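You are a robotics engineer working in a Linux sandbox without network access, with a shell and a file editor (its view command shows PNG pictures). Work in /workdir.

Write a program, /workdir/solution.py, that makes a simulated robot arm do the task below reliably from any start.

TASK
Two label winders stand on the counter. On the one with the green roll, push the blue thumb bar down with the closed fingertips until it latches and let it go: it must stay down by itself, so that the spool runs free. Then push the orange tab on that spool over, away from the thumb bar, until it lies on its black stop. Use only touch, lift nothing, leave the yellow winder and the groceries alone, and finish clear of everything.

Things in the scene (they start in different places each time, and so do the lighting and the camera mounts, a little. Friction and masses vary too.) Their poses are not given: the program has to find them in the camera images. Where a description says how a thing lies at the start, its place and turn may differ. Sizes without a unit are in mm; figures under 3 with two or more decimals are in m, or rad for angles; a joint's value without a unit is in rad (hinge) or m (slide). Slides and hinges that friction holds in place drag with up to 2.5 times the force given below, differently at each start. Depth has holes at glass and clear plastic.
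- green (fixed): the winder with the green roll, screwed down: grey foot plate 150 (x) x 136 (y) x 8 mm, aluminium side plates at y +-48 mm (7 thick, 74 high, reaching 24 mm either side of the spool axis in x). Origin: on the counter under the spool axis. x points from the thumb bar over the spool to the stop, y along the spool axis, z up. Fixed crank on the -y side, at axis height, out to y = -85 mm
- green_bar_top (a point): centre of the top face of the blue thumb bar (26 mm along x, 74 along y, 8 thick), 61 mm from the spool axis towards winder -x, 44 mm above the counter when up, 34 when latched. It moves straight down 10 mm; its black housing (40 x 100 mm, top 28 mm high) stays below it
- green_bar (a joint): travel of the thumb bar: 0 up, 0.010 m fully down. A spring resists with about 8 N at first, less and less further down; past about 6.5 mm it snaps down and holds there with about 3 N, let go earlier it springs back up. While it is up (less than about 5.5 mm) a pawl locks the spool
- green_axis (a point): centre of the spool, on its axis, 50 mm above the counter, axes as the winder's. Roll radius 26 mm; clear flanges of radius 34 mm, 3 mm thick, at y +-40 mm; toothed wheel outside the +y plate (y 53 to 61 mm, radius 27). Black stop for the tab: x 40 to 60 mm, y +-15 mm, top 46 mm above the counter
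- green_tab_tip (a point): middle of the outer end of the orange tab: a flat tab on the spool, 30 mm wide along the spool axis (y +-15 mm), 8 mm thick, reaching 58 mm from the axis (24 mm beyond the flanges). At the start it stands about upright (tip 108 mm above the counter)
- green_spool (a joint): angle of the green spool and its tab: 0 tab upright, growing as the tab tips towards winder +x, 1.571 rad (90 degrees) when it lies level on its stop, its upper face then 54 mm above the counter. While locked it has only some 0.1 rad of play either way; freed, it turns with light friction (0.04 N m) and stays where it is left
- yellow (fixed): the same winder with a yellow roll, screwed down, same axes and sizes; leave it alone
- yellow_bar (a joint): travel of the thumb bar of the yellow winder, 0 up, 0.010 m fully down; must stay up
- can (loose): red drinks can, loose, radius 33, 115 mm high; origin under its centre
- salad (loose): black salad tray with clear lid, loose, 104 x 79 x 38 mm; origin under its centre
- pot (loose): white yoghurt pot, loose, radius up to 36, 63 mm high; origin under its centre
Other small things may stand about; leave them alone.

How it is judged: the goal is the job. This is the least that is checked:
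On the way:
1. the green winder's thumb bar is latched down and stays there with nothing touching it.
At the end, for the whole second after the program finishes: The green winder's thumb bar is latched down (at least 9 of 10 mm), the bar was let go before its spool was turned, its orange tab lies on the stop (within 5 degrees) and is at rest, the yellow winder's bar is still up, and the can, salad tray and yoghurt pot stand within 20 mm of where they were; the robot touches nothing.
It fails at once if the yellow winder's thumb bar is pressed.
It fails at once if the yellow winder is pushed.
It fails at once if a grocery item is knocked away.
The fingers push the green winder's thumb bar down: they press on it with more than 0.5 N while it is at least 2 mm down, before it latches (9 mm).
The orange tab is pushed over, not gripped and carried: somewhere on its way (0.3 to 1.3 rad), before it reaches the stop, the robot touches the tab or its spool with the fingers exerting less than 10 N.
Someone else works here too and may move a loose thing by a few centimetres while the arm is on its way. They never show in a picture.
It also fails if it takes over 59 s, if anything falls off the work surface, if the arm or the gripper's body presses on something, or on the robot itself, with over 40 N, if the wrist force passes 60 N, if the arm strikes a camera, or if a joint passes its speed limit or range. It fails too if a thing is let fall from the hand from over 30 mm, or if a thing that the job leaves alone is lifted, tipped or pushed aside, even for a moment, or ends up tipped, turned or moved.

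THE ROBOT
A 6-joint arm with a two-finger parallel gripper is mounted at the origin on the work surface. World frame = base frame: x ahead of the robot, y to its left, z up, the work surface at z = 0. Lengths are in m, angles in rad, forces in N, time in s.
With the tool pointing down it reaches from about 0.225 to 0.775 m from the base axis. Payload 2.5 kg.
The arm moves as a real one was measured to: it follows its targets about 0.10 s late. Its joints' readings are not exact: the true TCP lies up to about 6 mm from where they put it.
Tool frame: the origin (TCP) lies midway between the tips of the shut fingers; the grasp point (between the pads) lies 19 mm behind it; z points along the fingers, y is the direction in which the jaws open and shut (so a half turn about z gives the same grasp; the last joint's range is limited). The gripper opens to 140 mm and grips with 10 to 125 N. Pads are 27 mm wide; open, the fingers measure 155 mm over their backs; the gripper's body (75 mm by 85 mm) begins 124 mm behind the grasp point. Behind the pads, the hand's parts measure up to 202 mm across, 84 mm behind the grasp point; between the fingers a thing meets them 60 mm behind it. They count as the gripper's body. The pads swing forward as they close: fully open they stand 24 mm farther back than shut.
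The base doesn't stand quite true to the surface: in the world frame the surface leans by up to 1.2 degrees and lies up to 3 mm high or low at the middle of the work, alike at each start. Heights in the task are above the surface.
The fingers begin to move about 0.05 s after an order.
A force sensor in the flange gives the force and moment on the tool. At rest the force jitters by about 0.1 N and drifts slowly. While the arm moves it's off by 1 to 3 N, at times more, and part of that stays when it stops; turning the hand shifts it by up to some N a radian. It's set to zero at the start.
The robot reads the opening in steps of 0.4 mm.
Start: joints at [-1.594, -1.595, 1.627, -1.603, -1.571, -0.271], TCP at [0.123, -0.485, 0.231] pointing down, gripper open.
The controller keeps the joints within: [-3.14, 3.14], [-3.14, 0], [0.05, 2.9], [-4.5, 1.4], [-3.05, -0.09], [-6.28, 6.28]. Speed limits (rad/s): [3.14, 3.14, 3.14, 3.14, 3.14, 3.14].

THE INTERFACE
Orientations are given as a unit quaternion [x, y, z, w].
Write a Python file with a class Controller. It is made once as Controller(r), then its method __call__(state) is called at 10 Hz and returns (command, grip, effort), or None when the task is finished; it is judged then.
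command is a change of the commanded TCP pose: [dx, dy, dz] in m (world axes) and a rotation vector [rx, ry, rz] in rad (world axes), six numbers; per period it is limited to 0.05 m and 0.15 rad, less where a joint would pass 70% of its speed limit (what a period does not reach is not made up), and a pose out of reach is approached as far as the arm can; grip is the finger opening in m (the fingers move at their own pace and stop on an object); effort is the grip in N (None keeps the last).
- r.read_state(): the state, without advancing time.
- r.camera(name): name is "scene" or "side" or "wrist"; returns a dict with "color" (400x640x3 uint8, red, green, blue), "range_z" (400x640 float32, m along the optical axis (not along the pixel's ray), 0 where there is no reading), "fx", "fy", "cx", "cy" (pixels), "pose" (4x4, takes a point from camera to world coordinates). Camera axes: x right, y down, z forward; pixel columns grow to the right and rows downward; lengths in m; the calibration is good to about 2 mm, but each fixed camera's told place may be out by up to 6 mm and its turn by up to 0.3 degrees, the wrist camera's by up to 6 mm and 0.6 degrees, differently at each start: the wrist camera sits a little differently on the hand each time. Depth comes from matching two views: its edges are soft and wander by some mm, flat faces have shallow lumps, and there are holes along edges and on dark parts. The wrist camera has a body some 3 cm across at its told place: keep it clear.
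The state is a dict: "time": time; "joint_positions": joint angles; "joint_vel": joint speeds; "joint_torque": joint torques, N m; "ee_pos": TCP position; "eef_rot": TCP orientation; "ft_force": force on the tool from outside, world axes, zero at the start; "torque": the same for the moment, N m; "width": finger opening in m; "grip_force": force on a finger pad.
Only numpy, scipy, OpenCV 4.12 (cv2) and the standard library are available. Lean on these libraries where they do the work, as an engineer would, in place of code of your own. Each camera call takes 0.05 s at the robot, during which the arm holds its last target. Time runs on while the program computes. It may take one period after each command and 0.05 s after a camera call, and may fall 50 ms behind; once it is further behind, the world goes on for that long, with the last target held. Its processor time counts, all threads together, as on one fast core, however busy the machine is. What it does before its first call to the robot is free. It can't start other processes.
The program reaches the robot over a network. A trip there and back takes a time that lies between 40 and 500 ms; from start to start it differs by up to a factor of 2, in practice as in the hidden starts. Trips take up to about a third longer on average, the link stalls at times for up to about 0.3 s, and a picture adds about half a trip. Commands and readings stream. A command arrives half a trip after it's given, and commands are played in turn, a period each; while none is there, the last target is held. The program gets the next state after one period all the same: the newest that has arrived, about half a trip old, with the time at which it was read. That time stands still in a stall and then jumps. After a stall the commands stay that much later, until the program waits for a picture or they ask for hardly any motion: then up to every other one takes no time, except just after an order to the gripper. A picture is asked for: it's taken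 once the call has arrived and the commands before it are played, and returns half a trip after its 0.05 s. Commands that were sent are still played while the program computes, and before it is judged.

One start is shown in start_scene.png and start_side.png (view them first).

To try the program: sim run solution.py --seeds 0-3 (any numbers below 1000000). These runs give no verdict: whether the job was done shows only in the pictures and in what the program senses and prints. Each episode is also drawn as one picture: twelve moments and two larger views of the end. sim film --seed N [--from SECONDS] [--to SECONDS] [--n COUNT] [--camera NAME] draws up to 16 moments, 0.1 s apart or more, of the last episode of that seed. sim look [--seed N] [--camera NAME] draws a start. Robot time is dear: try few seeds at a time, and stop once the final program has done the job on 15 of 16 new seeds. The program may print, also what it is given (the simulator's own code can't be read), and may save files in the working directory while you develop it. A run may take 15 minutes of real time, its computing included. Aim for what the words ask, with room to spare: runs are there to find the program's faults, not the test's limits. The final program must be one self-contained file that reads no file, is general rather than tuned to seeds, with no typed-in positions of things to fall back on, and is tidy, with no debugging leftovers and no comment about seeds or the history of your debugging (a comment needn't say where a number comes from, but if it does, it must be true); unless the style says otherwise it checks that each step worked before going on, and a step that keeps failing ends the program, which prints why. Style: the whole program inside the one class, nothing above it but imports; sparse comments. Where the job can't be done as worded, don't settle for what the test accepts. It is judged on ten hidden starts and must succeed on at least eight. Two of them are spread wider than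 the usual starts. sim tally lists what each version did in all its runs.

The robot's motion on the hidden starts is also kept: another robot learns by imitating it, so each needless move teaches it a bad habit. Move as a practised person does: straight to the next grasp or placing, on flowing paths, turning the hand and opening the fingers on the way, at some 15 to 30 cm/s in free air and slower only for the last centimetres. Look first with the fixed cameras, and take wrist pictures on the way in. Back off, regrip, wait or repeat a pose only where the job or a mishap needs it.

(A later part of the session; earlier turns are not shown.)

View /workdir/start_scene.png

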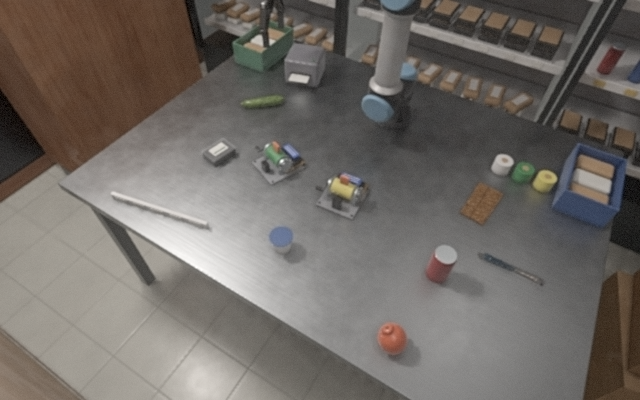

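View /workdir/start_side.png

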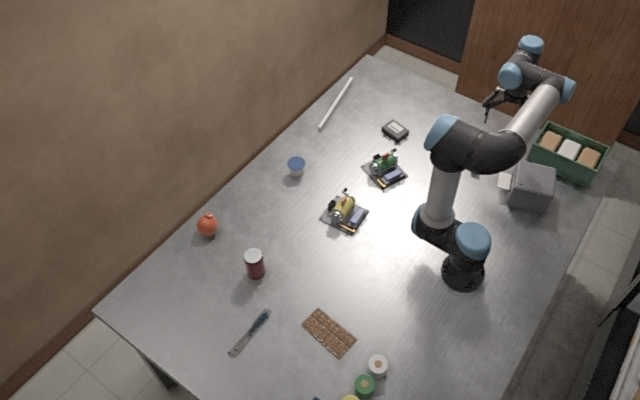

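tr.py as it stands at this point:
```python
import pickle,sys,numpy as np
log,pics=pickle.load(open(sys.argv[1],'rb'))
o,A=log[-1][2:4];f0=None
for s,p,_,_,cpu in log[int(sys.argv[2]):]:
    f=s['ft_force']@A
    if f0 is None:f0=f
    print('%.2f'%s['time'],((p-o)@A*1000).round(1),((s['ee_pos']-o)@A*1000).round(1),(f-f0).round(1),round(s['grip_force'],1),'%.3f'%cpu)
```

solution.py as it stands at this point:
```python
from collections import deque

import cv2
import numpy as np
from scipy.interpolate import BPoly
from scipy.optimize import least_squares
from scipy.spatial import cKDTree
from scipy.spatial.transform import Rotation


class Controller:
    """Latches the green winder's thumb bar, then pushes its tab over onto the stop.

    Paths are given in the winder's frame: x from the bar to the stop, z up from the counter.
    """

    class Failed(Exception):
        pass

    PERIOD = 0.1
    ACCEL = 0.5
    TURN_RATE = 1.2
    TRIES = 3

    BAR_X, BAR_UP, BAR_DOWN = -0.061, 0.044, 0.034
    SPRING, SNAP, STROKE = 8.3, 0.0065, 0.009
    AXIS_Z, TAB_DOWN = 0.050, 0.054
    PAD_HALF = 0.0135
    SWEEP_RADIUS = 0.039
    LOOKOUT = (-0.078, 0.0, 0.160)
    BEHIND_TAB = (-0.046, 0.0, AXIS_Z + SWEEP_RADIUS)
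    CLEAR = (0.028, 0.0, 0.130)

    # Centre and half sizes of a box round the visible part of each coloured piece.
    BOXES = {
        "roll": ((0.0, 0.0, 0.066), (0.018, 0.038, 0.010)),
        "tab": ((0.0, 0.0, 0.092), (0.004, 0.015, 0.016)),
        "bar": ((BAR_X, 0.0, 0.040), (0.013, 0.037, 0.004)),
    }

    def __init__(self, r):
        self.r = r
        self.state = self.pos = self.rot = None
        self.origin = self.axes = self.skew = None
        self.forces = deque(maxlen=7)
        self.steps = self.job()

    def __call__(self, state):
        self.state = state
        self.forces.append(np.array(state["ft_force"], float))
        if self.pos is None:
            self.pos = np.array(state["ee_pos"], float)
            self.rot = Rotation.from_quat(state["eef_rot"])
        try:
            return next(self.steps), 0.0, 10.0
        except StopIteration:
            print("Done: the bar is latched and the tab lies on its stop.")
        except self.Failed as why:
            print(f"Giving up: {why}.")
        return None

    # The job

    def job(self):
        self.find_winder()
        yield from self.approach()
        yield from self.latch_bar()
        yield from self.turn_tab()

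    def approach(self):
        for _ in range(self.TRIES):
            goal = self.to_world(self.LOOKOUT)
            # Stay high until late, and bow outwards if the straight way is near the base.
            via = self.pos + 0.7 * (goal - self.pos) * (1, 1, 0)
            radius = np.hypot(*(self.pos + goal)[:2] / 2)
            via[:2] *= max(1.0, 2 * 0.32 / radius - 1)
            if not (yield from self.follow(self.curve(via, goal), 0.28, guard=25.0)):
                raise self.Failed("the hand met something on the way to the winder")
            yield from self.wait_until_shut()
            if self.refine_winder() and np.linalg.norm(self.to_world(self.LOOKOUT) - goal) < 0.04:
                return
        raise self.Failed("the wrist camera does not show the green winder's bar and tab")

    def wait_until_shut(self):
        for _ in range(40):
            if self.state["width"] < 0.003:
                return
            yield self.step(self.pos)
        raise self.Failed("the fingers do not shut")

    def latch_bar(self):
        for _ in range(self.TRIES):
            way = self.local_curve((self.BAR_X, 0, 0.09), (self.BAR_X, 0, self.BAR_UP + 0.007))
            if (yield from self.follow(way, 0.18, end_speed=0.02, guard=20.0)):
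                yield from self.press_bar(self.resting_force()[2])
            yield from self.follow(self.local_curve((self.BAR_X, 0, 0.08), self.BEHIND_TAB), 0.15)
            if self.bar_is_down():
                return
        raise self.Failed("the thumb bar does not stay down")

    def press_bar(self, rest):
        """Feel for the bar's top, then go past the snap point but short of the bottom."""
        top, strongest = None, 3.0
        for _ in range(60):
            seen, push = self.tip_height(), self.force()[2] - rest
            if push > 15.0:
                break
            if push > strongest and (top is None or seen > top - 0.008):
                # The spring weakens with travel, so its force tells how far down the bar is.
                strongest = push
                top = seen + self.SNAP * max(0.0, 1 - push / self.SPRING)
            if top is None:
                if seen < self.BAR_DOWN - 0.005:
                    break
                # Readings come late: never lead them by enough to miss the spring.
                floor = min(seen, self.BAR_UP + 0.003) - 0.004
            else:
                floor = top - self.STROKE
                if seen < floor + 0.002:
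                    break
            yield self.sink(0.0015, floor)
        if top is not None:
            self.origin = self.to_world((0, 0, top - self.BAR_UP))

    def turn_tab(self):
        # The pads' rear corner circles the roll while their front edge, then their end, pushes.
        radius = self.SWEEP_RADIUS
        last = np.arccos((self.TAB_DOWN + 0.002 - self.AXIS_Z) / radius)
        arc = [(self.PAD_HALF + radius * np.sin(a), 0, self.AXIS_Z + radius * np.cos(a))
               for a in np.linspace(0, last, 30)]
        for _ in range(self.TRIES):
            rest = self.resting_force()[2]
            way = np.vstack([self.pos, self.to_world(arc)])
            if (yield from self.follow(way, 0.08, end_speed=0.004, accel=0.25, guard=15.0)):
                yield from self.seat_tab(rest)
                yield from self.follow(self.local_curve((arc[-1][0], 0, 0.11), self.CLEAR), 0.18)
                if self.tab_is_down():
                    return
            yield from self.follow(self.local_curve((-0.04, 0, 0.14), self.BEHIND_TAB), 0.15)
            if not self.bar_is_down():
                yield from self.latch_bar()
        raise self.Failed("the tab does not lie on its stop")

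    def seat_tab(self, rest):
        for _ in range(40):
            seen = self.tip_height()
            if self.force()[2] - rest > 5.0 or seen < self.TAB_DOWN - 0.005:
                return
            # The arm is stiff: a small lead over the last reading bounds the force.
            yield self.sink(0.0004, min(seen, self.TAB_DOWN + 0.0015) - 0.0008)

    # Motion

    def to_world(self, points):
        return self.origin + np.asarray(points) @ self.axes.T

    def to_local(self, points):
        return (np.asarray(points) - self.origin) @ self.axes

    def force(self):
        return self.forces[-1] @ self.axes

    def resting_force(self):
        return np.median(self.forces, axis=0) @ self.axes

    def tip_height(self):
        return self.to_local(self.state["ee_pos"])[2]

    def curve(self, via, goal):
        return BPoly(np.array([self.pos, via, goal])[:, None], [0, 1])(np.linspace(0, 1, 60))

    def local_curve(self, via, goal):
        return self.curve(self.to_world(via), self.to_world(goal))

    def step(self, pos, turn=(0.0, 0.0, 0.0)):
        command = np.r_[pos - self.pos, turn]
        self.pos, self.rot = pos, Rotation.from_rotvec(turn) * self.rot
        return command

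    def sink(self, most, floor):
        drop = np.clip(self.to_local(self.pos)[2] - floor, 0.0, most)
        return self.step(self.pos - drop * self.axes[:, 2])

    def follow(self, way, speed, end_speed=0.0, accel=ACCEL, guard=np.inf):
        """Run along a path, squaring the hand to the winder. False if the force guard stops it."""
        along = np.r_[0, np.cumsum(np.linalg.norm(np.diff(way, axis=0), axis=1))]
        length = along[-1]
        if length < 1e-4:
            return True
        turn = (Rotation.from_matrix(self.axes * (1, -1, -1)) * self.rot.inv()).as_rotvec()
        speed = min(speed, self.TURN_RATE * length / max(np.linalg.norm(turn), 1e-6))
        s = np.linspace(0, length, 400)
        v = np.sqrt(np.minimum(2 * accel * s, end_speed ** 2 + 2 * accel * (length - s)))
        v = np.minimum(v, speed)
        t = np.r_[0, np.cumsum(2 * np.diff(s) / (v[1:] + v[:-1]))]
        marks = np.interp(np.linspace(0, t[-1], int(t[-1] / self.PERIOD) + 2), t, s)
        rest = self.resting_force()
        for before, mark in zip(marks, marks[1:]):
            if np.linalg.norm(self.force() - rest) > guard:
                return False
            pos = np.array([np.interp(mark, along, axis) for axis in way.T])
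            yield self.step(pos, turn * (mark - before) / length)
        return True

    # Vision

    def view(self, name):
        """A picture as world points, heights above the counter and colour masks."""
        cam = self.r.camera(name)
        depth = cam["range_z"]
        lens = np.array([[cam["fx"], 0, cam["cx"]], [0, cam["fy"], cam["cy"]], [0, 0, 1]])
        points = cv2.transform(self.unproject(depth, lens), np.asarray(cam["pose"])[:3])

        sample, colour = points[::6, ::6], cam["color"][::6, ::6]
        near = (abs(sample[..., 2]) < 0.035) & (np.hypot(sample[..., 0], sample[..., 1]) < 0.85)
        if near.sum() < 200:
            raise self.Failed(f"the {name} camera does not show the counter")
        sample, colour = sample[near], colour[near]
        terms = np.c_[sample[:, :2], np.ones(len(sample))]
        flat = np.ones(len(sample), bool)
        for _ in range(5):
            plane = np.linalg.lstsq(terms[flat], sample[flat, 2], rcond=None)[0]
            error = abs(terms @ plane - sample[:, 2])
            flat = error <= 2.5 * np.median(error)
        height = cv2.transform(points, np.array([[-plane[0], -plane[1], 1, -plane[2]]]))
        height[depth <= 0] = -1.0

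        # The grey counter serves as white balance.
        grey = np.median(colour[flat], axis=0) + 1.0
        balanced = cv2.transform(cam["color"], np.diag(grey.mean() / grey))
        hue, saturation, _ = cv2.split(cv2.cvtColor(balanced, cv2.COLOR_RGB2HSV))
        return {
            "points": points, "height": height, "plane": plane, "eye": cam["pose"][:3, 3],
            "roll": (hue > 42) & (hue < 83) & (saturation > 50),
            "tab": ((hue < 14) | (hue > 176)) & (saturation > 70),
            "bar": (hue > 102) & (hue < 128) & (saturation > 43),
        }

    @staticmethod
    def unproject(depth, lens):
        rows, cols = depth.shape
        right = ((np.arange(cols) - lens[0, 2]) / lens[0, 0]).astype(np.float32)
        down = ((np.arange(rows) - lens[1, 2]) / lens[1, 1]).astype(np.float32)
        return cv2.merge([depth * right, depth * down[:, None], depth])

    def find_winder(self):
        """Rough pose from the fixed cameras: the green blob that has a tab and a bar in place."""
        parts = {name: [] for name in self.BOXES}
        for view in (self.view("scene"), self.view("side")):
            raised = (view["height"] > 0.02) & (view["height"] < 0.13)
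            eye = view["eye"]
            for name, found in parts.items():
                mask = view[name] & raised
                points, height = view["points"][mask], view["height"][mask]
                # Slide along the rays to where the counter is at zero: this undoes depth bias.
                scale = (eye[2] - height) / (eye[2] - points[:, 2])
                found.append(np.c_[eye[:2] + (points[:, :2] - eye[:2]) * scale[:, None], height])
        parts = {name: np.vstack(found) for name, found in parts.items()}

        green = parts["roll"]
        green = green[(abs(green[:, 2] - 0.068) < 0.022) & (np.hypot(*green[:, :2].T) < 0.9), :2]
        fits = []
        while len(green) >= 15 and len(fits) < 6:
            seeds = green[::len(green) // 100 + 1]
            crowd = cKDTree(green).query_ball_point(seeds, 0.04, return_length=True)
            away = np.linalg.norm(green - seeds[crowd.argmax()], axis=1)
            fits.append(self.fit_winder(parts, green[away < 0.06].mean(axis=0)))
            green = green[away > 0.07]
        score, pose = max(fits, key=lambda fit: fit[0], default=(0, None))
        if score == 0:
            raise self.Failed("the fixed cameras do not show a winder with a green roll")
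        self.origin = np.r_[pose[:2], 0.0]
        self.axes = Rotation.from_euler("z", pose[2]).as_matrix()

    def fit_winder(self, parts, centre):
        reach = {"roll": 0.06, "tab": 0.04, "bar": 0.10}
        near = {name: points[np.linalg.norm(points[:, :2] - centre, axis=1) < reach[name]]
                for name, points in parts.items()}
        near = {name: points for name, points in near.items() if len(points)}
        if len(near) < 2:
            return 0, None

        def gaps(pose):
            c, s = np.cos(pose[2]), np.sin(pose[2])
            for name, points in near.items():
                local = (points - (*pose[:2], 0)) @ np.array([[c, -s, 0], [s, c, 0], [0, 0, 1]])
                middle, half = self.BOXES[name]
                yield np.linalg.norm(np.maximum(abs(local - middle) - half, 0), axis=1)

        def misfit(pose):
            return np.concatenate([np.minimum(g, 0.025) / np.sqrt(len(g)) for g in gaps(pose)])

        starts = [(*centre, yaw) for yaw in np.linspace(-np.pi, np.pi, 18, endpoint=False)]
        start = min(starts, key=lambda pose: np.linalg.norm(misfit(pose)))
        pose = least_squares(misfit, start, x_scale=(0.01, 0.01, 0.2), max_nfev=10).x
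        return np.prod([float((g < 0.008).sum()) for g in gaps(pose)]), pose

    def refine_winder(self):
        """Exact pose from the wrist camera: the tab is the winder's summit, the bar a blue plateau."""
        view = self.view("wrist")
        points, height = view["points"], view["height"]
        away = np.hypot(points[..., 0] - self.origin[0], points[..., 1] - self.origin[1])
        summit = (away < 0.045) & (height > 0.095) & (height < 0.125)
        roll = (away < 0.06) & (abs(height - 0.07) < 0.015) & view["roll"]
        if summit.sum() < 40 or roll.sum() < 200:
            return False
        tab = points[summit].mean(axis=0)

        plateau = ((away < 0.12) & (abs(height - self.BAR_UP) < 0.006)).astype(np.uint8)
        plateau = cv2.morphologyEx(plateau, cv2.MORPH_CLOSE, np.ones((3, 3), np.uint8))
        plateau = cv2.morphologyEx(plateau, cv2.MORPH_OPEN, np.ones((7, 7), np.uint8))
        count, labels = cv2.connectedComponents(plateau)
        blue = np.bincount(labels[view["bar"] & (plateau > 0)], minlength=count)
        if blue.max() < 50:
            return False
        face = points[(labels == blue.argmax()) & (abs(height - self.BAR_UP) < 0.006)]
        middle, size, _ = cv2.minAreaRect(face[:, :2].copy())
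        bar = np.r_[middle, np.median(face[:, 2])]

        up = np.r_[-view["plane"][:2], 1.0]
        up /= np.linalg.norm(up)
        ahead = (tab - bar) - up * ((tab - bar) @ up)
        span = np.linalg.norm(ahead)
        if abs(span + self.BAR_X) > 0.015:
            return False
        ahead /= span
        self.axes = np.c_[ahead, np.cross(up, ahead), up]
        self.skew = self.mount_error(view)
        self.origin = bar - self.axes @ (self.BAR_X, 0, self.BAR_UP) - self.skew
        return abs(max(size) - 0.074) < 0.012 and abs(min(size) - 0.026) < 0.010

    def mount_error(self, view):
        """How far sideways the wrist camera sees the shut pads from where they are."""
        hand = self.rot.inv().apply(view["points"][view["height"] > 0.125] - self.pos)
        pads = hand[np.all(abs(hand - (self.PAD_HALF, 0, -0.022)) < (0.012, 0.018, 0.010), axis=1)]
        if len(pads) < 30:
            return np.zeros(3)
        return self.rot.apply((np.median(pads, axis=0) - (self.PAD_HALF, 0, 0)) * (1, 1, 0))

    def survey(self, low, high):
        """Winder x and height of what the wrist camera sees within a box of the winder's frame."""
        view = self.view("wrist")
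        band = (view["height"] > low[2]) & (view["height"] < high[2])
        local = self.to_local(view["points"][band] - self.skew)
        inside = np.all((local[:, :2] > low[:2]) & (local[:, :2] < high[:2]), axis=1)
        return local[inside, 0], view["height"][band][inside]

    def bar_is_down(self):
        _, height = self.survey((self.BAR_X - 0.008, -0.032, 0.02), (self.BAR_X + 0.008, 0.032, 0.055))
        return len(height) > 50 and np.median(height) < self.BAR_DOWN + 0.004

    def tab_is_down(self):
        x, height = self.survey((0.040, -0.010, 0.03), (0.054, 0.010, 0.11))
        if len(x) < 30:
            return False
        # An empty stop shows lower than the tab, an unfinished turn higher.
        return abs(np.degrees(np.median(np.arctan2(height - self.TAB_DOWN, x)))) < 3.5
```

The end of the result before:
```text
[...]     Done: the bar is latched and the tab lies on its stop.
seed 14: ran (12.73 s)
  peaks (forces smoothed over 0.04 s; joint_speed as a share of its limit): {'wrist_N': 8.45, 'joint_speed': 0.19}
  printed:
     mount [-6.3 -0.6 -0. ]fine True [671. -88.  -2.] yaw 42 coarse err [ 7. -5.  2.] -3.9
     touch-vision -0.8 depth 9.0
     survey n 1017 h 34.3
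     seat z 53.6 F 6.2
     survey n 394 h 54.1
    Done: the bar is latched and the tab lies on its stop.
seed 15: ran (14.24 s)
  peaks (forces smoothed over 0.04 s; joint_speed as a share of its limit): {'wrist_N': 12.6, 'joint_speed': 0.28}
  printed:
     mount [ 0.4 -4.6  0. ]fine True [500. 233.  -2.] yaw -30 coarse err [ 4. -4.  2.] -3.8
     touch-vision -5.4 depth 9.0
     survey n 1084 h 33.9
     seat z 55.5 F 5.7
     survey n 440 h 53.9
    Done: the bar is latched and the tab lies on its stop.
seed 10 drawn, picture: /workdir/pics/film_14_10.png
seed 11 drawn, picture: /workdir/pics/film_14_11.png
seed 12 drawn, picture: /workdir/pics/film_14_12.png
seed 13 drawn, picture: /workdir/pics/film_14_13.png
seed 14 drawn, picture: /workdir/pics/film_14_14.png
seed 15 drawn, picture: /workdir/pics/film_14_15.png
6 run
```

```bash
cd /workdir; cat > an2.py <<'E'
import pickle,glob,numpy as np,solution,cv2
from scipy.spatial.transform import Rotation
ims=[]
for f in sorted(glob.glob('data/d_*')):
    log,pics=pickle.load(open(f,'rb'));o,A=log[-1][2:4]
    it=iter(pics)
    class R: camera=staticmethod(lambda n:next(it)[1])
    c=solution.Controller(R);c.find_winder();c.pos=pics[2][2];c.rot=Rotation.from_quat(pics[2][3]);c.refine_winder()
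    v=c.view('wrist');L=(v['points']-c.skew-o)@A
    m=(v['height']>.104)&(v['height']<.112)&(abs(L[...,0])<.02)&(abs(L[...,1])<.02)
    tx=L[m][:,0].mean();face=tx*39/58-.004
    P=np.array([(s['ee_pos']-o)@A for s,*_ in log]);G=np.array([s['grip_force'] for s,*_ in log])
    i=[k for k in range(len(P)) if G[k]>.1 and abs(P[k,2]-.089)<.003][0]
    print(f,'tab top %.1f,%.1f'%(tx*1e3,L[m][:,1].mean()*1e3),'pad front between %.1f and %.1f'%((face-P[i,0])*1e3,(face-P[i-1,0])*1e3))
    ims.append(np.hstack([p[1]['color'][20:330,190:470,::-1] for p in pics[2:5]]))
cv2.imwrite('pics/all.png',np.vstack([np.hstack(ims[i:i+2]) for i in range(0,8,2)]))
E
python3 an2.py; python3 tr.py data/d_*_23[23].pkl 30
```

View /workdir/pics/all.png

```text
data/d_445_244.pkl tab top 1.2,0.5 pad front between 13.5 and 21.8
data/d_469_161.pkl tab top 0.1,-0.9 pad front between 13.5 and 20.5
data/d_499_89.pkl tab top 3.1,-0.7 pad front between 10.8 and 18.0
data/d_500_232.pkl tab top 4.7,-0.9 pad front between 7.7 and 16.6
data/d_518_-67.pkl tab top 2.3,-0.4 pad front between 14.4 and 22.0
data/d_574_-273.pkl tab top 3.1,-0.8 pad front between 10.0 and 17.4
data/d_599_-249.pkl tab top 4.3,-0.7 pad front between 10.0 and 19.5
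data/d_670_-87.pkl tab top 3.0,-1.1 pad front between 5.7 and 17.3
3.60 [-59.  -54.4 181.5] [ -35.9 -164.5  200.8] [0. 0. 0.] 0.0 0.000
3.72 [-64.2 -34.1 176.6] [ -37.7 -154.8  199.5] [ 0.7 -6.   2. ] 0.0 0.000
3.81 [-68.5 -18.5 172.4] [ -41.  -135.1  196.8] [ 0.9 -4.4  0.3] 0.0 0.000
3.90 [-71.7  -7.5 169.3] [ -45.8 -111.5  192.9] [ 1.5 -2.6  0.5] 0.0 0.000
4.00 [-73.7  -0.9 167.3] [-51.4 -85.3 188.1] [ 2.  -3.7  0.9] 0.0 0.001
4.07 [-74.3   1.3 166.6] [-55.3 -68.4 184.6] [ 1.7 -3.   0.9] 0.0 0.000
4.22 [-73.9   1.3 164.4] [-63.6 -36.1 177. ] [ 0.8 -3.1  0.1] 0.0 0.041
4.79 [-72.7   1.2 157.9] [-74.4   1.3 166.5] [ 1.8 -3.7  0.6] 0.0 0.000
4.88 [-70.8   1.  147. ] [-74.3   1.3 166.6] [ 1.8 -3.4  0.8] 0.0 0.000
4.97 [-68.3   0.7 131.8] [-74.1   1.4 165.9] [ 1.4 -3.7  1.1] 0.0 0.000
5.08 [-65.9   0.5 115.1] [-73.5   1.3 162.2] [ 1.7 -3.8  2.3] 0.0 0.000
5.19 [-63.7   0.3  98.3] [-71.9   1.3 153.7] [ 1.6 -2.8  1.8] 0.0 0.000
5.28 [-62.1   0.1  81.9] [-70.2   1.1 144.3] [ 1.6 -3.7  2.4] 0.0 0.000
5.38 [-61.3   0.   69. ] [-67.9   0.9 129.8] [ 2.  -4.   2.2] 0.0 0.000
5.49 [-61.    0.   60.5] [-65.4   0.6 111.9] [ 1.5 -3.4  1.2] 0.0 0.000
5.58 [-61.    0.   56.4] [-63.6   0.4  97.4] [ 1.7 -3.5  0.3] 0.0 0.000
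5.69 [-61.    0.   54.9] [-62.2   0.1  82.1] [ 1.6 -3.5  0.9] 0.0 0.000
5.79 [-61.   -0.   53.4] [-61.5   0.   70.3] [ 1.4 -3.1  0.6] 0.0 0.000
5.87 [-61.   -0.   51.9] [-61.2  -0.1  63.4] [ 1.6 -3.5  0.2] 0.0 0.000
5.96 [-61.   -0.   50.4] [-61.1  -0.1  58.2] [ 1.6 -3.1  0.3] 0.0 0.000
6.06 [-61.   -0.   48.9] [-61.1  -0.1  55.6] [ 1.  -3.4  1.4] 0.0 0.000
6.16 [-61.   -0.   48.4] [-61.  -0.  54.] [ 1.2 -3.3  1.6] 0.0 0.000
6.29 [-61.  -0.  48.] [-61.   0.  52.] [ 1.4 -3.4  1.9] 0.0 0.000
6.39 [-61.   -0.   46.5] [-61.    0.   50.5] [ 1.7 -3.6  1.1] 0.0 0.000
6.49 [-61.   -0.   45.1] [-61.   -0.   49.1] [ 1.5 -3.4  1.1] 0.0 0.000
6.57 [-61.   -0.   44.6] [-61.   -0.   48.6] [ 1.3 -3.2  1.2] 0.0 0.000
6.57 [-61.   -0.   44.6] [-61.   -0.   48.6] [ 1.3 -3.2  1.2] 0.0 0.000
6.57 [-61.   -0.   44.6] [-61.   -0.   48.6] [ 1.3 -3.2  1.2] 0.0 0.001
6.88 [-61.   -0.   43.1] [-61.   -0.   46.5] [ 1.2 -3.3  1.2] 0.0 0.000
6.98 [-61.   -0.   42.4] [-61.    0.   46.4] [ 1.5 -3.1  1.8] 0.0 0.000
7.08 [-61.   -0.   41.6] [-61.    0.   45.6] [ 1.5 -3.1  1.6] 0.0 0.001
7.17 [-61.   -0.   40.8] [-61.   -0.   44.8] [ 1.9 -3.6  1.4] 0.0 0.000
7.29 [-61.   -0.   40.5] [-61.    0.   44.5] [ 1.8 -3.8  1.8] 0.0 0.000
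7.39 [-61.  -0.  39.] [-60.9   0.1  43.7] [-0.9 -6.1  9.6] 4.1 0.000
7.47 [-61.   -0.   37.5] [-60.9   0.1  43.1] [-0.6 -5.7  9.1] 3.7 0.000
7.58 [-61.  -0.  36.] [-60.9   0.1  42.2] [-0.3 -5.5  7.3] 3.0 0.000
7.67 [-61.  -0.  35.] [-60.9   0.1  41.4] [-0.1 -5.3  6.5] 2.5 0.000
7.77 [-61.  -0.  35.] [-60.9   0.1  40.9] [ 0.2 -4.9  6. ] 2.2 0.000
7.88 [-61.  -0.  35.] [-60.9   0.   39.6] [ 1.2 -4.5  4.3] 1.5 0.001
7.97 [-61.  -0.  35.] [-60.9   0.   38.2] [ 0.9 -4.1  2.4] 0.7 0.000
8.07 [-61.   -0.   37.4] [-61.    0.   36.7] [ 1.1 -3.5  1.4] 0.0 0.002
8.17 [-60.8  -0.   44.6] [-61.   -0.   35.5] [ 1.6 -3.3  1.6] 0.0 0.000
8.25 [-59.9  -0.   56.6] [-61.   -0.   35.1] [ 1.5 -3.5  1.4] 0.0 0.000
8.35 [-57.2  -0.   71.1] [-61.  -0.  35.] [ 1.3 -3.3  1.8] 0.0 0.000
8.48 [-52.6  -0.   82.1] [-61.1  -0.1  36.9] [ 1.9 -3.6  0.4] 0.0 0.000
8.59 [-48.    0.   87.6] [-60.9  -0.1  43.4] [ 0.9 -3.5 -1. ] 0.0 0.000
8.69 [-46.  -0.  89.] [-60.   -0.1  54.1] [ 0.9 -3.4  0.1] 0.0 0.000
8.79 [-44.8  -0.   89. ] [-57.6   0.1  67.6] [ 1.2 -3.6  0.5] 0.0 0.021
9.18 [-41.3  -0.   89. ] [-46.    0.   88.9] [ 1.2 -3.2  0.8] 0.0 0.000
9.18 [-35.5  -0.   89. ] [-46.    0.   88.9] [ 1.2 -3.2  0.8] 0.0 0.000
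9.42 [-27.9  -0.   89. ] [-46.   0.  89.] [ 1.2 -3.3  0.7] 0.0 0.000
9.54 [-20.2  -0.   89. ] [-46.  -0.  89.] [ 1.1 -3.4  0.7] 0.0 0.000
9.67 [-12.4  -0.   89. ] [-45.2   0.   89. ] [ 0.5 -3.9  0. ] 0.0 0.000
9.76 [-4.7 -0.  89. ] [-42.8   0.   89. ] [ 0.8 -4.   0.6] 0.0 0.000
9.87 [ 3. -0. 89.] [-37.7   0.   89. ] [ 0.3 -2.9  1. ] 0.0 0.000
9.96 [10.7 -0.  89. ] [-31.4   0.   89. ] [ 1.  -3.1  1.1] 0.0 0.000
10.06 [18.5  0.  88.7] [-23.8   0.   89. ] [ 1.6 -2.6  0.9] 0.0 0.000
10.14 [26.   0.  86.9] [-17.4   0.   89. ] [ 0.6 -4.1  1.5] 0.0 0.000
10.26 [33.  -0.  83.8] [-8.6  0.  89. ] [-0.7 -4.4  2.2] 0.9 0.000
10.32 [39.3 -0.  79.3] [-4.2 -0.1 88.9] [-1.1 -3.9 -0.6] 0.8 0.000
10.46 [44.5  0.  73.6] [ 6.7 -0.  88.8] [-0.8 -3.8  0.6] 0.7 0.000
10.56 [48.6 -0.  67.1] [14.5  0.  88.7] [-1.  -3.2  1.1] 0.6 0.000
10.65 [50.8 -0.  61.3] [21.5  0.1 87.7] [-1.4 -3.4  0.7] 0.6 0.000
10.77 [51.8  0.  57.5] [30.   0.1 84.9] [-0.1 -3.6  1.6] 0.5 0.000
10.85 [52.  0. 56.] [35.6  0.1 81.7] [-0.2 -3.2  1.9] 0.5 0.000
10.93 [52.   0.  55.6] [40.5  0.1 77.6] [-0.  -3.5  1.5] 0.5 0.000
10.94 [52.   0.  55.2] [40.9  0.1 77.1] [-0.3 -3.6  1.8] 0.5 0.000
11.17 [52.   0.  54.8] [49.8  0.  63.7] [ 0.2 -3.1  2.3] 0.4 0.000
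11.23 [52.   0.  54.7] [50.8 -0.  60.4] [ 0.5 -3.3  2.7] 0.4 0.000
11.37 [52.   0.  54.7] [51.8 -0.  56.7] [ 0.8 -4.   1.8] 0.4 0.000
11.45 [52.   0.  54.7] [51.9 -0.  55.9] [ 0.7 -3.9  2. ] 0.4 0.000
11.56 [52.   0.  56.7] [52.   0.  55.5] [-1.  -4.9  6.1] 2.5 0.002
11.66 [51.9  0.  62.9] [52.   0.1 55.4] [-2.6 -6.4 11.2] 4.9 0.000
11.75 [51.3  0.  73. ] [52.   0.1 55.3] [-3.4 -6.7 12.6] 5.6 0.000
11.86 [49.4  0.  87.2] [52.   0.1 55.4] [-3.  -6.6 11.5] 5.2 0.000
11.95 [ 45.4   0.  102.9] [52.  -0.  55.9] [ 1.4 -3.6  0.9] 0.0 0.000
12.06 [ 39.6   0.  115.9] [51.8 -0.1 60.2] [ 1.3 -3.3  0.1] 0.0 0.000
12.17 [ 33.8  -0.  124.3] [51.4 -0.1 69.2] [ 1.7 -4.  -0.6] 0.0 0.000
12.25 [ 29.5   0.  128.7] [50.3 -0.1 79.4] [ 1.8 -3.6 -0.2] 0.0 0.000
12.34 [ 28.  -0. 130.] [47.9  0.  92.9] [ 1.  -3.7  0.8] 0.0 0.000
12.45 [ 28.  -0. 130.] [4.290e+01 1.000e-01 1.085e+02] [ 0.9 -2.7  0.8] 0.0 0.025
```

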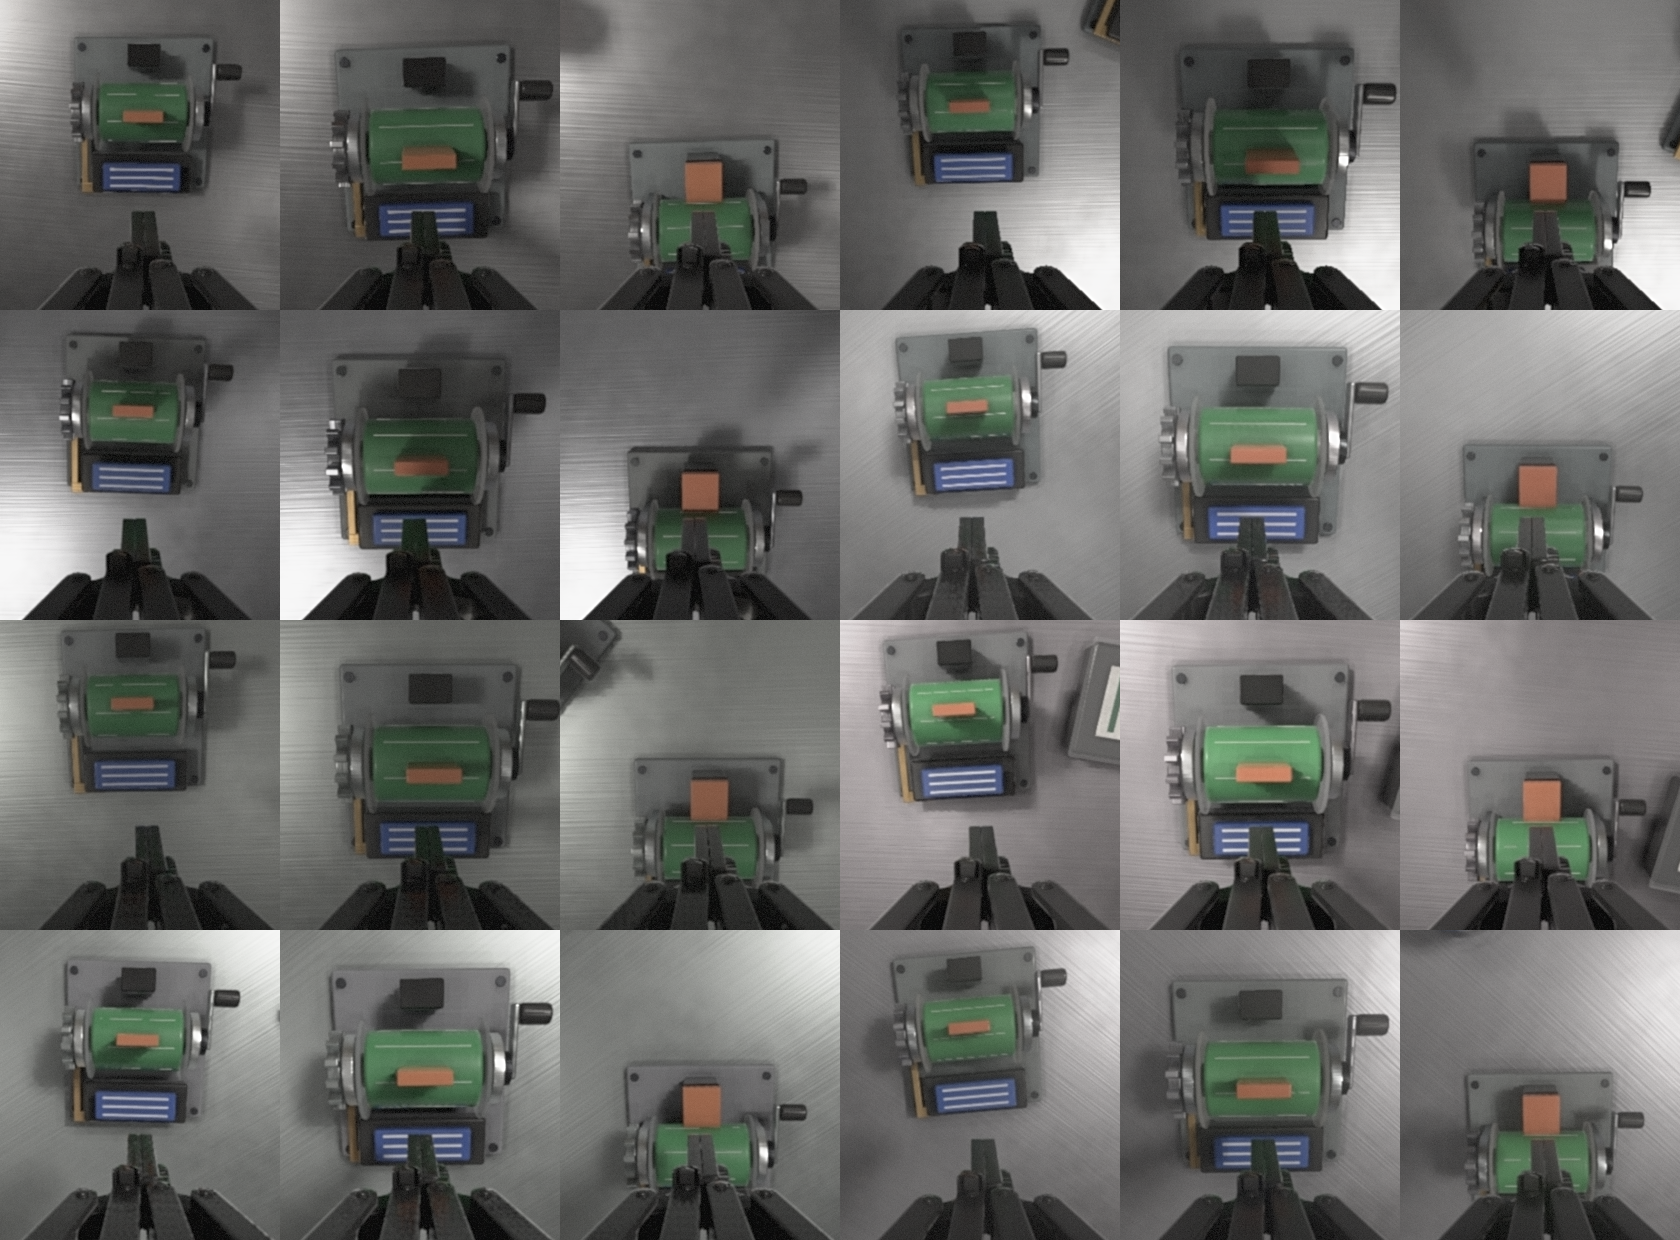

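```bash
cd /workdir; python3 - <<'E'
s=open('solution.py').read()
def rep(a,b):
    global s
    assert s.count(a)==1,a
    s=s.replace(a,b)
rep("        rest = self.resting_force()\n","")
rep("self.force() - rest) > guard","self.force() - self.resting_force()) > guard")
rep("False if the force guard stops it.","False if a jump in force stops it.")
rep("""        _, height = self.survey((self.BAR_X - 0.008, -0.032, 0.02), (self.BAR_X + 0.008, 0.032, 0.055))
""","""        x = self.BAR_X
        _, height = self.survey((x - 0.008, -0.032, 0.02), (x + 0.008, 0.032, 0.055))
""")
rep("Exact pose from the wrist camera: the tab is the winder's summit, the bar a blue plateau.","Fine pose from the wrist camera: the tab is the summit, the bar a blue plateau.")
open('solution.py','w').write(s)
E
sh mkdev.sh; cat dev.py - > fault.py <<'E'

Dev=Controller
class Controller(Dev):
    np_=0; nt=0
    def find_winder(self):
        super().find_winder(); self.axes=Rotation.from_euler('z',0.9).as_matrix()@self.axes
    def press_bar(self,rest):
        self.np_+=1; self.STROKE=0.004 if self.np_==1 else 0.009
        yield from super().press_bar(rest)
    def follow(self,way,speed,**k):
        if speed==0.08:
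            self.nt+=1
            if self.nt==1: way=way[:-4]
        return (yield from super().follow(way,speed,**k))
    def seat_tab(self,rest):
        if self.nt>1: yield from super().seat_tab(rest)
E
sim run fault.py --seeds 20
```

```text
seed 20: ran (19.21 s)
  peaks (forces smoothed over 0.04 s; joint_speed as a share of its limit): {'wrist_N': 10.99, 'joint_speed': 0.41}
  printed:
     mount [-3.5 -1.9  0. ]fine True [ 452. -219.    4.] yaw -16 coarse err [ 11. -18.  -4.] -1.7
     mount [ 0.1 -0.   0. ]fine True [ 451. -218.    4.] yaw -16 coarse err [ 12. -19.  -4.] -2.0
     touch-vision -3.1 depth 4.0
     survey n 1096 h 44.2
     touch-vision -0.3 depth 9.0
     survey n 1071 h 34.3
     survey n 418 h 61.3
     survey n 962 h 34.1
     seat z 55.2 F 7.8
     survey n 425 h 54.0
    Done: the bar is latched and the tab lies on its stop.
seed 20 drawn, picture: /workdir/pics/film_15_20.png
1 run
```

```bash
cd /workdir; sim run solution.py --seeds 100-107
```

```text
seed 100: ran (13.01 s, 0.19 s of it while the program computed)
  peaks (forces smoothed over 0.04 s; joint_speed as a share of its limit): {'wrist_N': 12.9, 'joint_speed': 0.28}
  printed:
    Done: the bar is latched and the tab lies on its stop.
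seed 101: ran (11.92 s, 0.08 s of it while the program computed)
  peaks (forces smoothed over 0.04 s; joint_speed as a share of its limit): {'wrist_N': 12.42, 'joint_speed': 0.21}
  printed:
    Done: the bar is latched and the tab lies on its stop.
seed 102: ran (13.1 s, 0.33 s of it while the program computed)
  peaks (forces smoothed over 0.04 s; joint_speed as a share of its limit): {'wrist_N': 7.81, 'joint_speed': 0.29}
  printed:
    Done: the bar is latched and the tab lies on its stop.
seed 103: ran (11.08 s)
  peaks (forces smoothed over 0.04 s; joint_speed as a share of its limit): {'wrist_N': 9.39, 'joint_speed': 0.18}
  printed:
    Done: the bar is latched and the tab lies on its stop.
seed 104: ran (12.68 s)
  peaks (forces smoothed over 0.04 s; joint_speed as a share of its limit): {'wrist_N': 8.52, 'joint_speed': 0.25}
  printed:
    Done: the bar is latched and the tab lies on its stop.
seed 105: ran (13.47 s, 0.12 s of it while the program computed)
  peaks (forces smoothed over 0.04 s; joint_speed as a share of its limit): {'wrist_N': 9.47, 'joint_speed': 0.29}
  printed:
    Done: the bar is latched and the tab lies on its stop.
seed 106: ran (12.1 s)
  peaks (forces smoothed over 0.04 s; joint_speed as a share of its limit): {'wrist_N': 8.2, 'joint_speed': 0.21}
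  printed:
    Done: the bar is latched and the tab lies on its stop.
seed 107: ran (12.26 s, 0.05 s of it while the program computed)
  peaks (forces smoothed over 0.04 s; joint_speed as a share of its limit): {'wrist_N': 10.64, 'joint_speed': 0.25}
  printed:
    Done: the bar is latched and the tab lies on its stop.
seed 100 drawn, picture: /workdir/pics/film_23_100.png
seed 101 drawn, picture: /workdir/pics/film_23_101.png
seed 102 drawn, picture: /workdir/pics/film_23_102.png
seed 103 drawn, picture: /workdir/pics/film_23_103.png
seed 104 drawn, picture: /workdir/pics/film_23_104.png
seed 105 drawn, picture: /workdir/pics/film_23_105.png
seed 106 drawn, picture: /workdir/pics/film_23_106.png
seed 107 drawn, picture: /workdir/pics/film_23_107.png
8 run
```

```bash
cd /workdir; sim run solution.py --seeds 108-115 | grep -v drawn; sim tally; python3 - <<'E'
import cv2,glob,numpy as np
fs=sorted(glob.glob('pics/film_*_1[01][0-9].png'),key=lambda f:f[-7:]);t=[]
for f in fs:
    im=cv2.imread(f);a=im[800:1020,190:430];b=cv2.resize(im[675:,600:],(288,220),interpolation=cv2.INTER_AREA)
    x=np.hstack([a,b]);cv2.putText(x,f[-7:-4],(4,18),0,.6,(0,255,255),2);t.append(x)
cv2.imwrite('pics/all.png',np.vstack([np.hstack(t[i:i+4]) for i in range(0,16,4)]))
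E
```

View /workdir/pics/all.png

```bash
cd /workdir; sed -n 1,150p solution.py
```

```text
seed 108: ran (12.91 s, 0.07 s of it while the program computed)
  peaks (forces smoothed over 0.04 s; joint_speed as a share of its limit): {'wrist_N': 10.59, 'joint_speed': 0.25}
  printed:
    Done: the bar is latched and the tab lies on its stop.
seed 109: ran (13.77 s, 0.11 s of it while the program computed)
  peaks (forces smoothed over 0.04 s; joint_speed as a share of its limit): {'wrist_N': 9.98, 'joint_speed': 0.2}
  printed:
    Done: the bar is latched and the tab lies on its stop.
seed 110: ran (12.61 s, 0.09 s of it while the program computed)
  peaks (forces smoothed over 0.04 s; joint_speed as a share of its limit): {'wrist_N': 10.35, 'joint_speed': 0.19}
  printed:
    Done: the bar is latched and the tab lies on its stop.
seed 111: ran (13.09 s, 0.12 s of it while the program computed)
  peaks (forces smoothed over 0.04 s; joint_speed as a share of its limit): {'wrist_N': 9.14, 'joint_speed': 0.23}
  printed:
    Done: the bar is latched and the tab lies on its stop.
seed 112: ran (13.45 s)
  peaks (forces smoothed over 0.04 s; joint_speed as a share of its limit): {'wrist_N': 10.74, 'joint_speed': 0.29}
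  printed:
    Done: the bar is latched and the tab lies on its stop.
seed 113: ran (13.97 s, 0.1 s of it while the program computed)
  peaks (forces smoothed over 0.04 s; joint_speed as a share of its limit): {'wrist_N': 9.5, 'joint_speed': 0.26}
  printed:
    Done: the bar is latched and the tab lies on its stop.
seed 114: ran (11.8 s)
  peaks (forces smoothed over 0.04 s; joint_speed as a share of its limit): {'wrist_N': 9.49, 'joint_speed': 0.19}
  printed:
    Done: the bar is latched and the tab lies on its stop.
seed 115: ran (11.59 s)
  peaks (forces smoothed over 0.04 s; joint_speed as a share of its limit): {'wrist_N': 10.73, 'joint_speed': 0.21}
  printed:
    Done: the bar is latched and the tab lies on its stop.
8 run
version 1, cap.py: 4 runs, on seeds 0-3; peak wrist force 0 N, highest fall 0 mm, largest shift of a thing to be left alone 0 mm
version 2, probe.py: 2 runs, on seeds 0-1; peak wrist force 17 N, highest fall 0 mm, largest shift of a thing to be left alone 0 mm
version 3, dev.py: 2 runs, on seeds 2-3; peak wrist force 23 N, highest fall 0 mm, largest shift of a thing to be left alone 0 mm
version 4, dev.py: 6 runs, on seeds 10-15; peak wrist force 13 N, highest fall 0 mm, largest shift of a thing to be left alone 2 mm
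version 5, fault.py: 1 runs, on seeds 20; peak wrist force 11 N, highest fall 0 mm, largest shift of a thing to be left alone 1 mm
version 6, solution.py as it stands: 16 runs, on seeds 100-115; peak wrist force 13 N, highest fall 0 mm, largest shift of a thing to be left alone 2 mm
```

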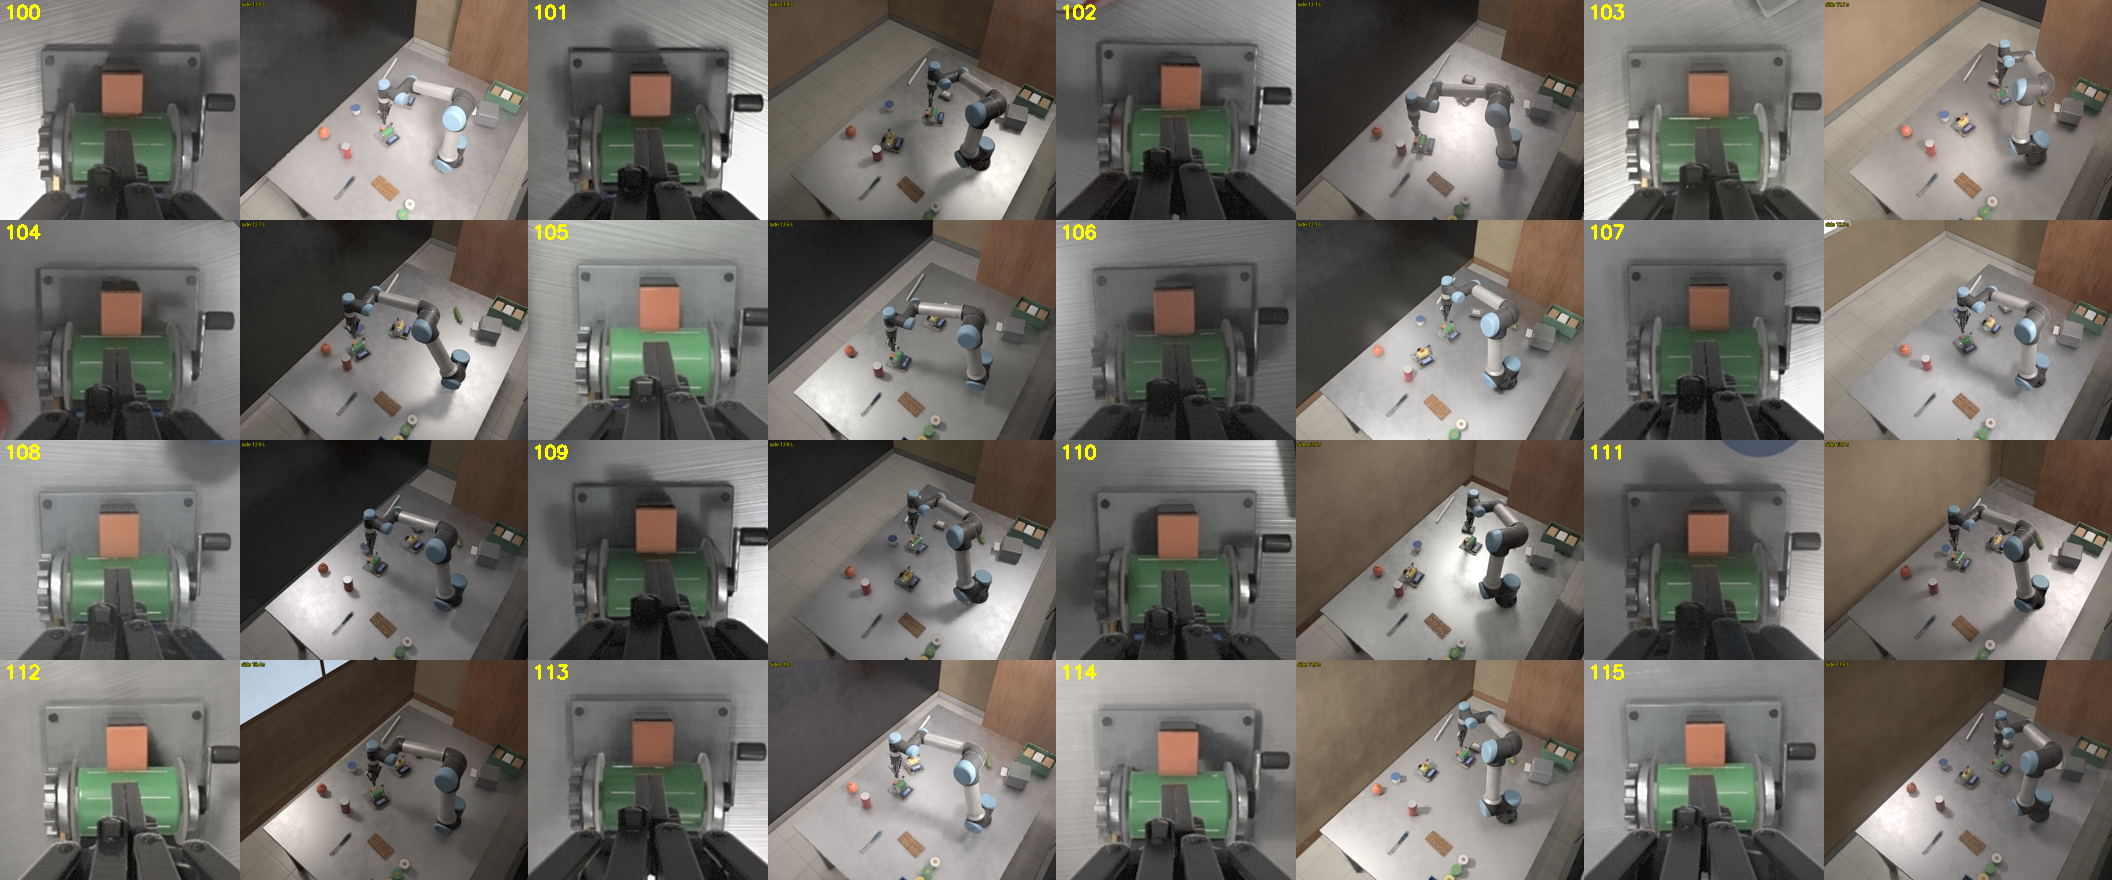

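```text
from collections import deque

import cv2
import numpy as np
from scipy.interpolate import BPoly
from scipy.optimize import least_squares
from scipy.spatial import cKDTree
from scipy.spatial.transform import Rotation


class Controller:
    """Latches the green winder's thumb bar, then pushes its tab over onto the stop.

    Paths are given in the winder's frame: x from the bar to the stop, z up from the counter.
    """

    class Failed(Exception):
        pass

    PERIOD = 0.1
    ACCEL = 0.5
    TURN_RATE = 1.2
    TRIES = 3

    BAR_X, BAR_UP, BAR_DOWN = -0.061, 0.044, 0.034
    SPRING, SNAP, STROKE = 8.3, 0.0065, 0.009
    AXIS_Z, TAB_DOWN = 0.050, 0.054
    PAD_HALF = 0.0135
    SWEEP_RADIUS = 0.039
    LOOKOUT = (-0.078, 0.0, 0.160)
    BEHIND_TAB = (-0.046, 0.0, AXIS_Z + SWEEP_RADIUS)
    CLEAR = (0.028, 0.0, 0.130)

    # Centre and half sizes of a box round the visible part of each coloured piece.
    BOXES = {
        "roll": ((0.0, 0.0, 0.066), (0.018, 0.038, 0.010)),
        "tab": ((0.0, 0.0, 0.092), (0.004, 0.015, 0.016)),
        "bar": ((BAR_X, 0.0, 0.040), (0.013, 0.037, 0.004)),
    }

    def __init__(self, r):
        self.r = r
        self.state = self.pos = self.rot = None
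        self.origin = self.axes = self.skew = None
        self.forces = deque(maxlen=7)
        self.steps = self.job()

    def __call__(self, state):
        self.state = state
        self.forces.append(np.array(state["ft_force"], float))
        if self.pos is None:
            self.pos = np.array(state["ee_pos"], float)
            self.rot = Rotation.from_quat(state["eef_rot"])
        try:
            return next(self.steps), 0.0, 10.0
        except StopIteration:
            print("Done: the bar is latched and the tab lies on its stop.")
        except self.Failed as why:
            print(f"Giving up: {why}.")
        return None

    # The job

    def job(self):
        self.find_winder()
        yield from self.approach()
        yield from self.latch_bar()
        yield from self.turn_tab()

    def approach(self):
        for _ in range(self.TRIES):
            goal = self.to_world(self.LOOKOUT)
            # Stay high until late, and bow outwards if the straight way is near the base.
            via = self.pos + 0.7 * (goal - self.pos) * (1, 1, 0)
            radius = np.hypot(*(self.pos + goal)[:2] / 2)
            via[:2] *= max(1.0, 2 * 0.32 / radius - 1)
            if not (yield from self.follow(self.curve(via, goal), 0.28, guard=25.0)):
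                raise self.Failed("the hand met something on the way to the winder")
            yield from self.wait_until_shut()
            if self.refine_winder() and np.linalg.norm(self.to_world(self.LOOKOUT) - goal) < 0.04:
                return
        raise self.Failed("the wrist camera does not show the green winder's bar and tab")

    def wait_until_shut(self):
        for _ in range(40):
            if self.state["width"] < 0.003:
                return
            yield self.step(self.pos)
        raise self.Failed("the fingers do not shut")

    def latch_bar(self):
        for _ in range(self.TRIES):
            way = self.local_curve((self.BAR_X, 0, 0.09), (self.BAR_X, 0, self.BAR_UP + 0.007))
            if (yield from self.follow(way, 0.18, end_speed=0.02, guard=20.0)):
                yield from self.press_bar(self.resting_force()[2])
            yield from self.follow(self.local_curve((self.BAR_X, 0, 0.08), self.BEHIND_TAB), 0.15)
            if self.bar_is_down():
                return
        raise self.Failed("the thumb bar does not stay down")

    def press_bar(self, rest):
        """Feel for the bar's top, then go past the snap point but short of the bottom."""
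        top, strongest = None, 3.0
        for _ in range(60):
            seen, push = self.tip_height(), self.force()[2] - rest
            if push > 15.0:
                break
            if push > strongest and (top is None or seen > top - 0.008):
                # The spring weakens with travel, so its force tells how far down the bar is.
                strongest = push
                top = seen + self.SNAP * max(0.0, 1 - push / self.SPRING)
            if top is None:
                if seen < self.BAR_DOWN - 0.005:
                    break
                # Readings come late: never lead them by enough to miss the spring.
                floor = min(seen, self.BAR_UP + 0.003) - 0.004
            else:
                floor = top - self.STROKE
                if seen < floor + 0.002:
                    break
            yield self.sink(0.0015, floor)
        if top is not None:
            self.origin = self.to_world((0, 0, top - self.BAR_UP))

    def turn_tab(self):
        # The pads' rear corner circles the roll while their front edge, then their end, pushes.
        radius = self.SWEEP_RADIUS
        last = np.arccos((self.TAB_DOWN + 0.002 - self.AXIS_Z) / radius)
        arc = [(self.PAD_HALF + radius * np.sin(a), 0, self.AXIS_Z + radius * np.cos(a))
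               for a in np.linspace(0, last, 30)]
        for _ in range(self.TRIES):
            rest = self.resting_force()[2]
            way = np.vstack([self.pos, self.to_world(arc)])
            if (yield from self.follow(way, 0.08, end_speed=0.004, accel=0.25, guard=15.0)):
                yield from self.seat_tab(rest)
                yield from self.follow(self.local_curve((arc[-1][0], 0, 0.11), self.CLEAR), 0.18)
                if self.tab_is_down():
                    return
            yield from self.follow(self.local_curve((-0.04, 0, 0.14), self.BEHIND_TAB), 0.15)
            if not self.bar_is_down():
                yield from self.latch_bar()
        raise self.Failed("the tab does not lie on its stop")

    def seat_tab(self, rest):
        for _ in range(40):
            seen = self.tip_height()
            if self.force()[2] - rest > 5.0 or seen < self.TAB_DOWN - 0.005:
                return
            # The arm is stiff: a small lead over the last reading bounds the force.
            yield self.sink(0.0004, min(seen, self.TAB_DOWN + 0.0015) - 0.0008)
```

```bash
cd /workdir; cat > idle.py <<'E'
import numpy as np
class Controller:
    def __init__(s,r): pass
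    def __call__(s,st): return None if st['time']>18 else (np.zeros(6),0.14,None)
E
sim run idle.py --seeds 20; sim tally | tail -3
```

```text
seed 20: ran (19.5 s)
  peaks (forces smoothed over 0.04 s; joint_speed as a share of its limit): {'wrist_N': 0.02, 'joint_speed': 0.0}
seed 20 drawn, picture: /workdir/pics/film_32_20.png
1 run
version 5, fault.py: 1 runs, on seeds 20; peak wrist force 11 N, highest fall 0 mm, largest shift of a thing to be left alone 1 mm
version 6, solution.py as it stands: 16 runs, on seeds 100-115; peak wrist force 13 N, highest fall 0 mm, largest shift of a thing to be left alone 2 mm
version 7, idle.py: 1 runs, on seeds 20; peak wrist force 0 N, highest fall 0 mm, largest shift of a thing to be left alone 1 mm
```

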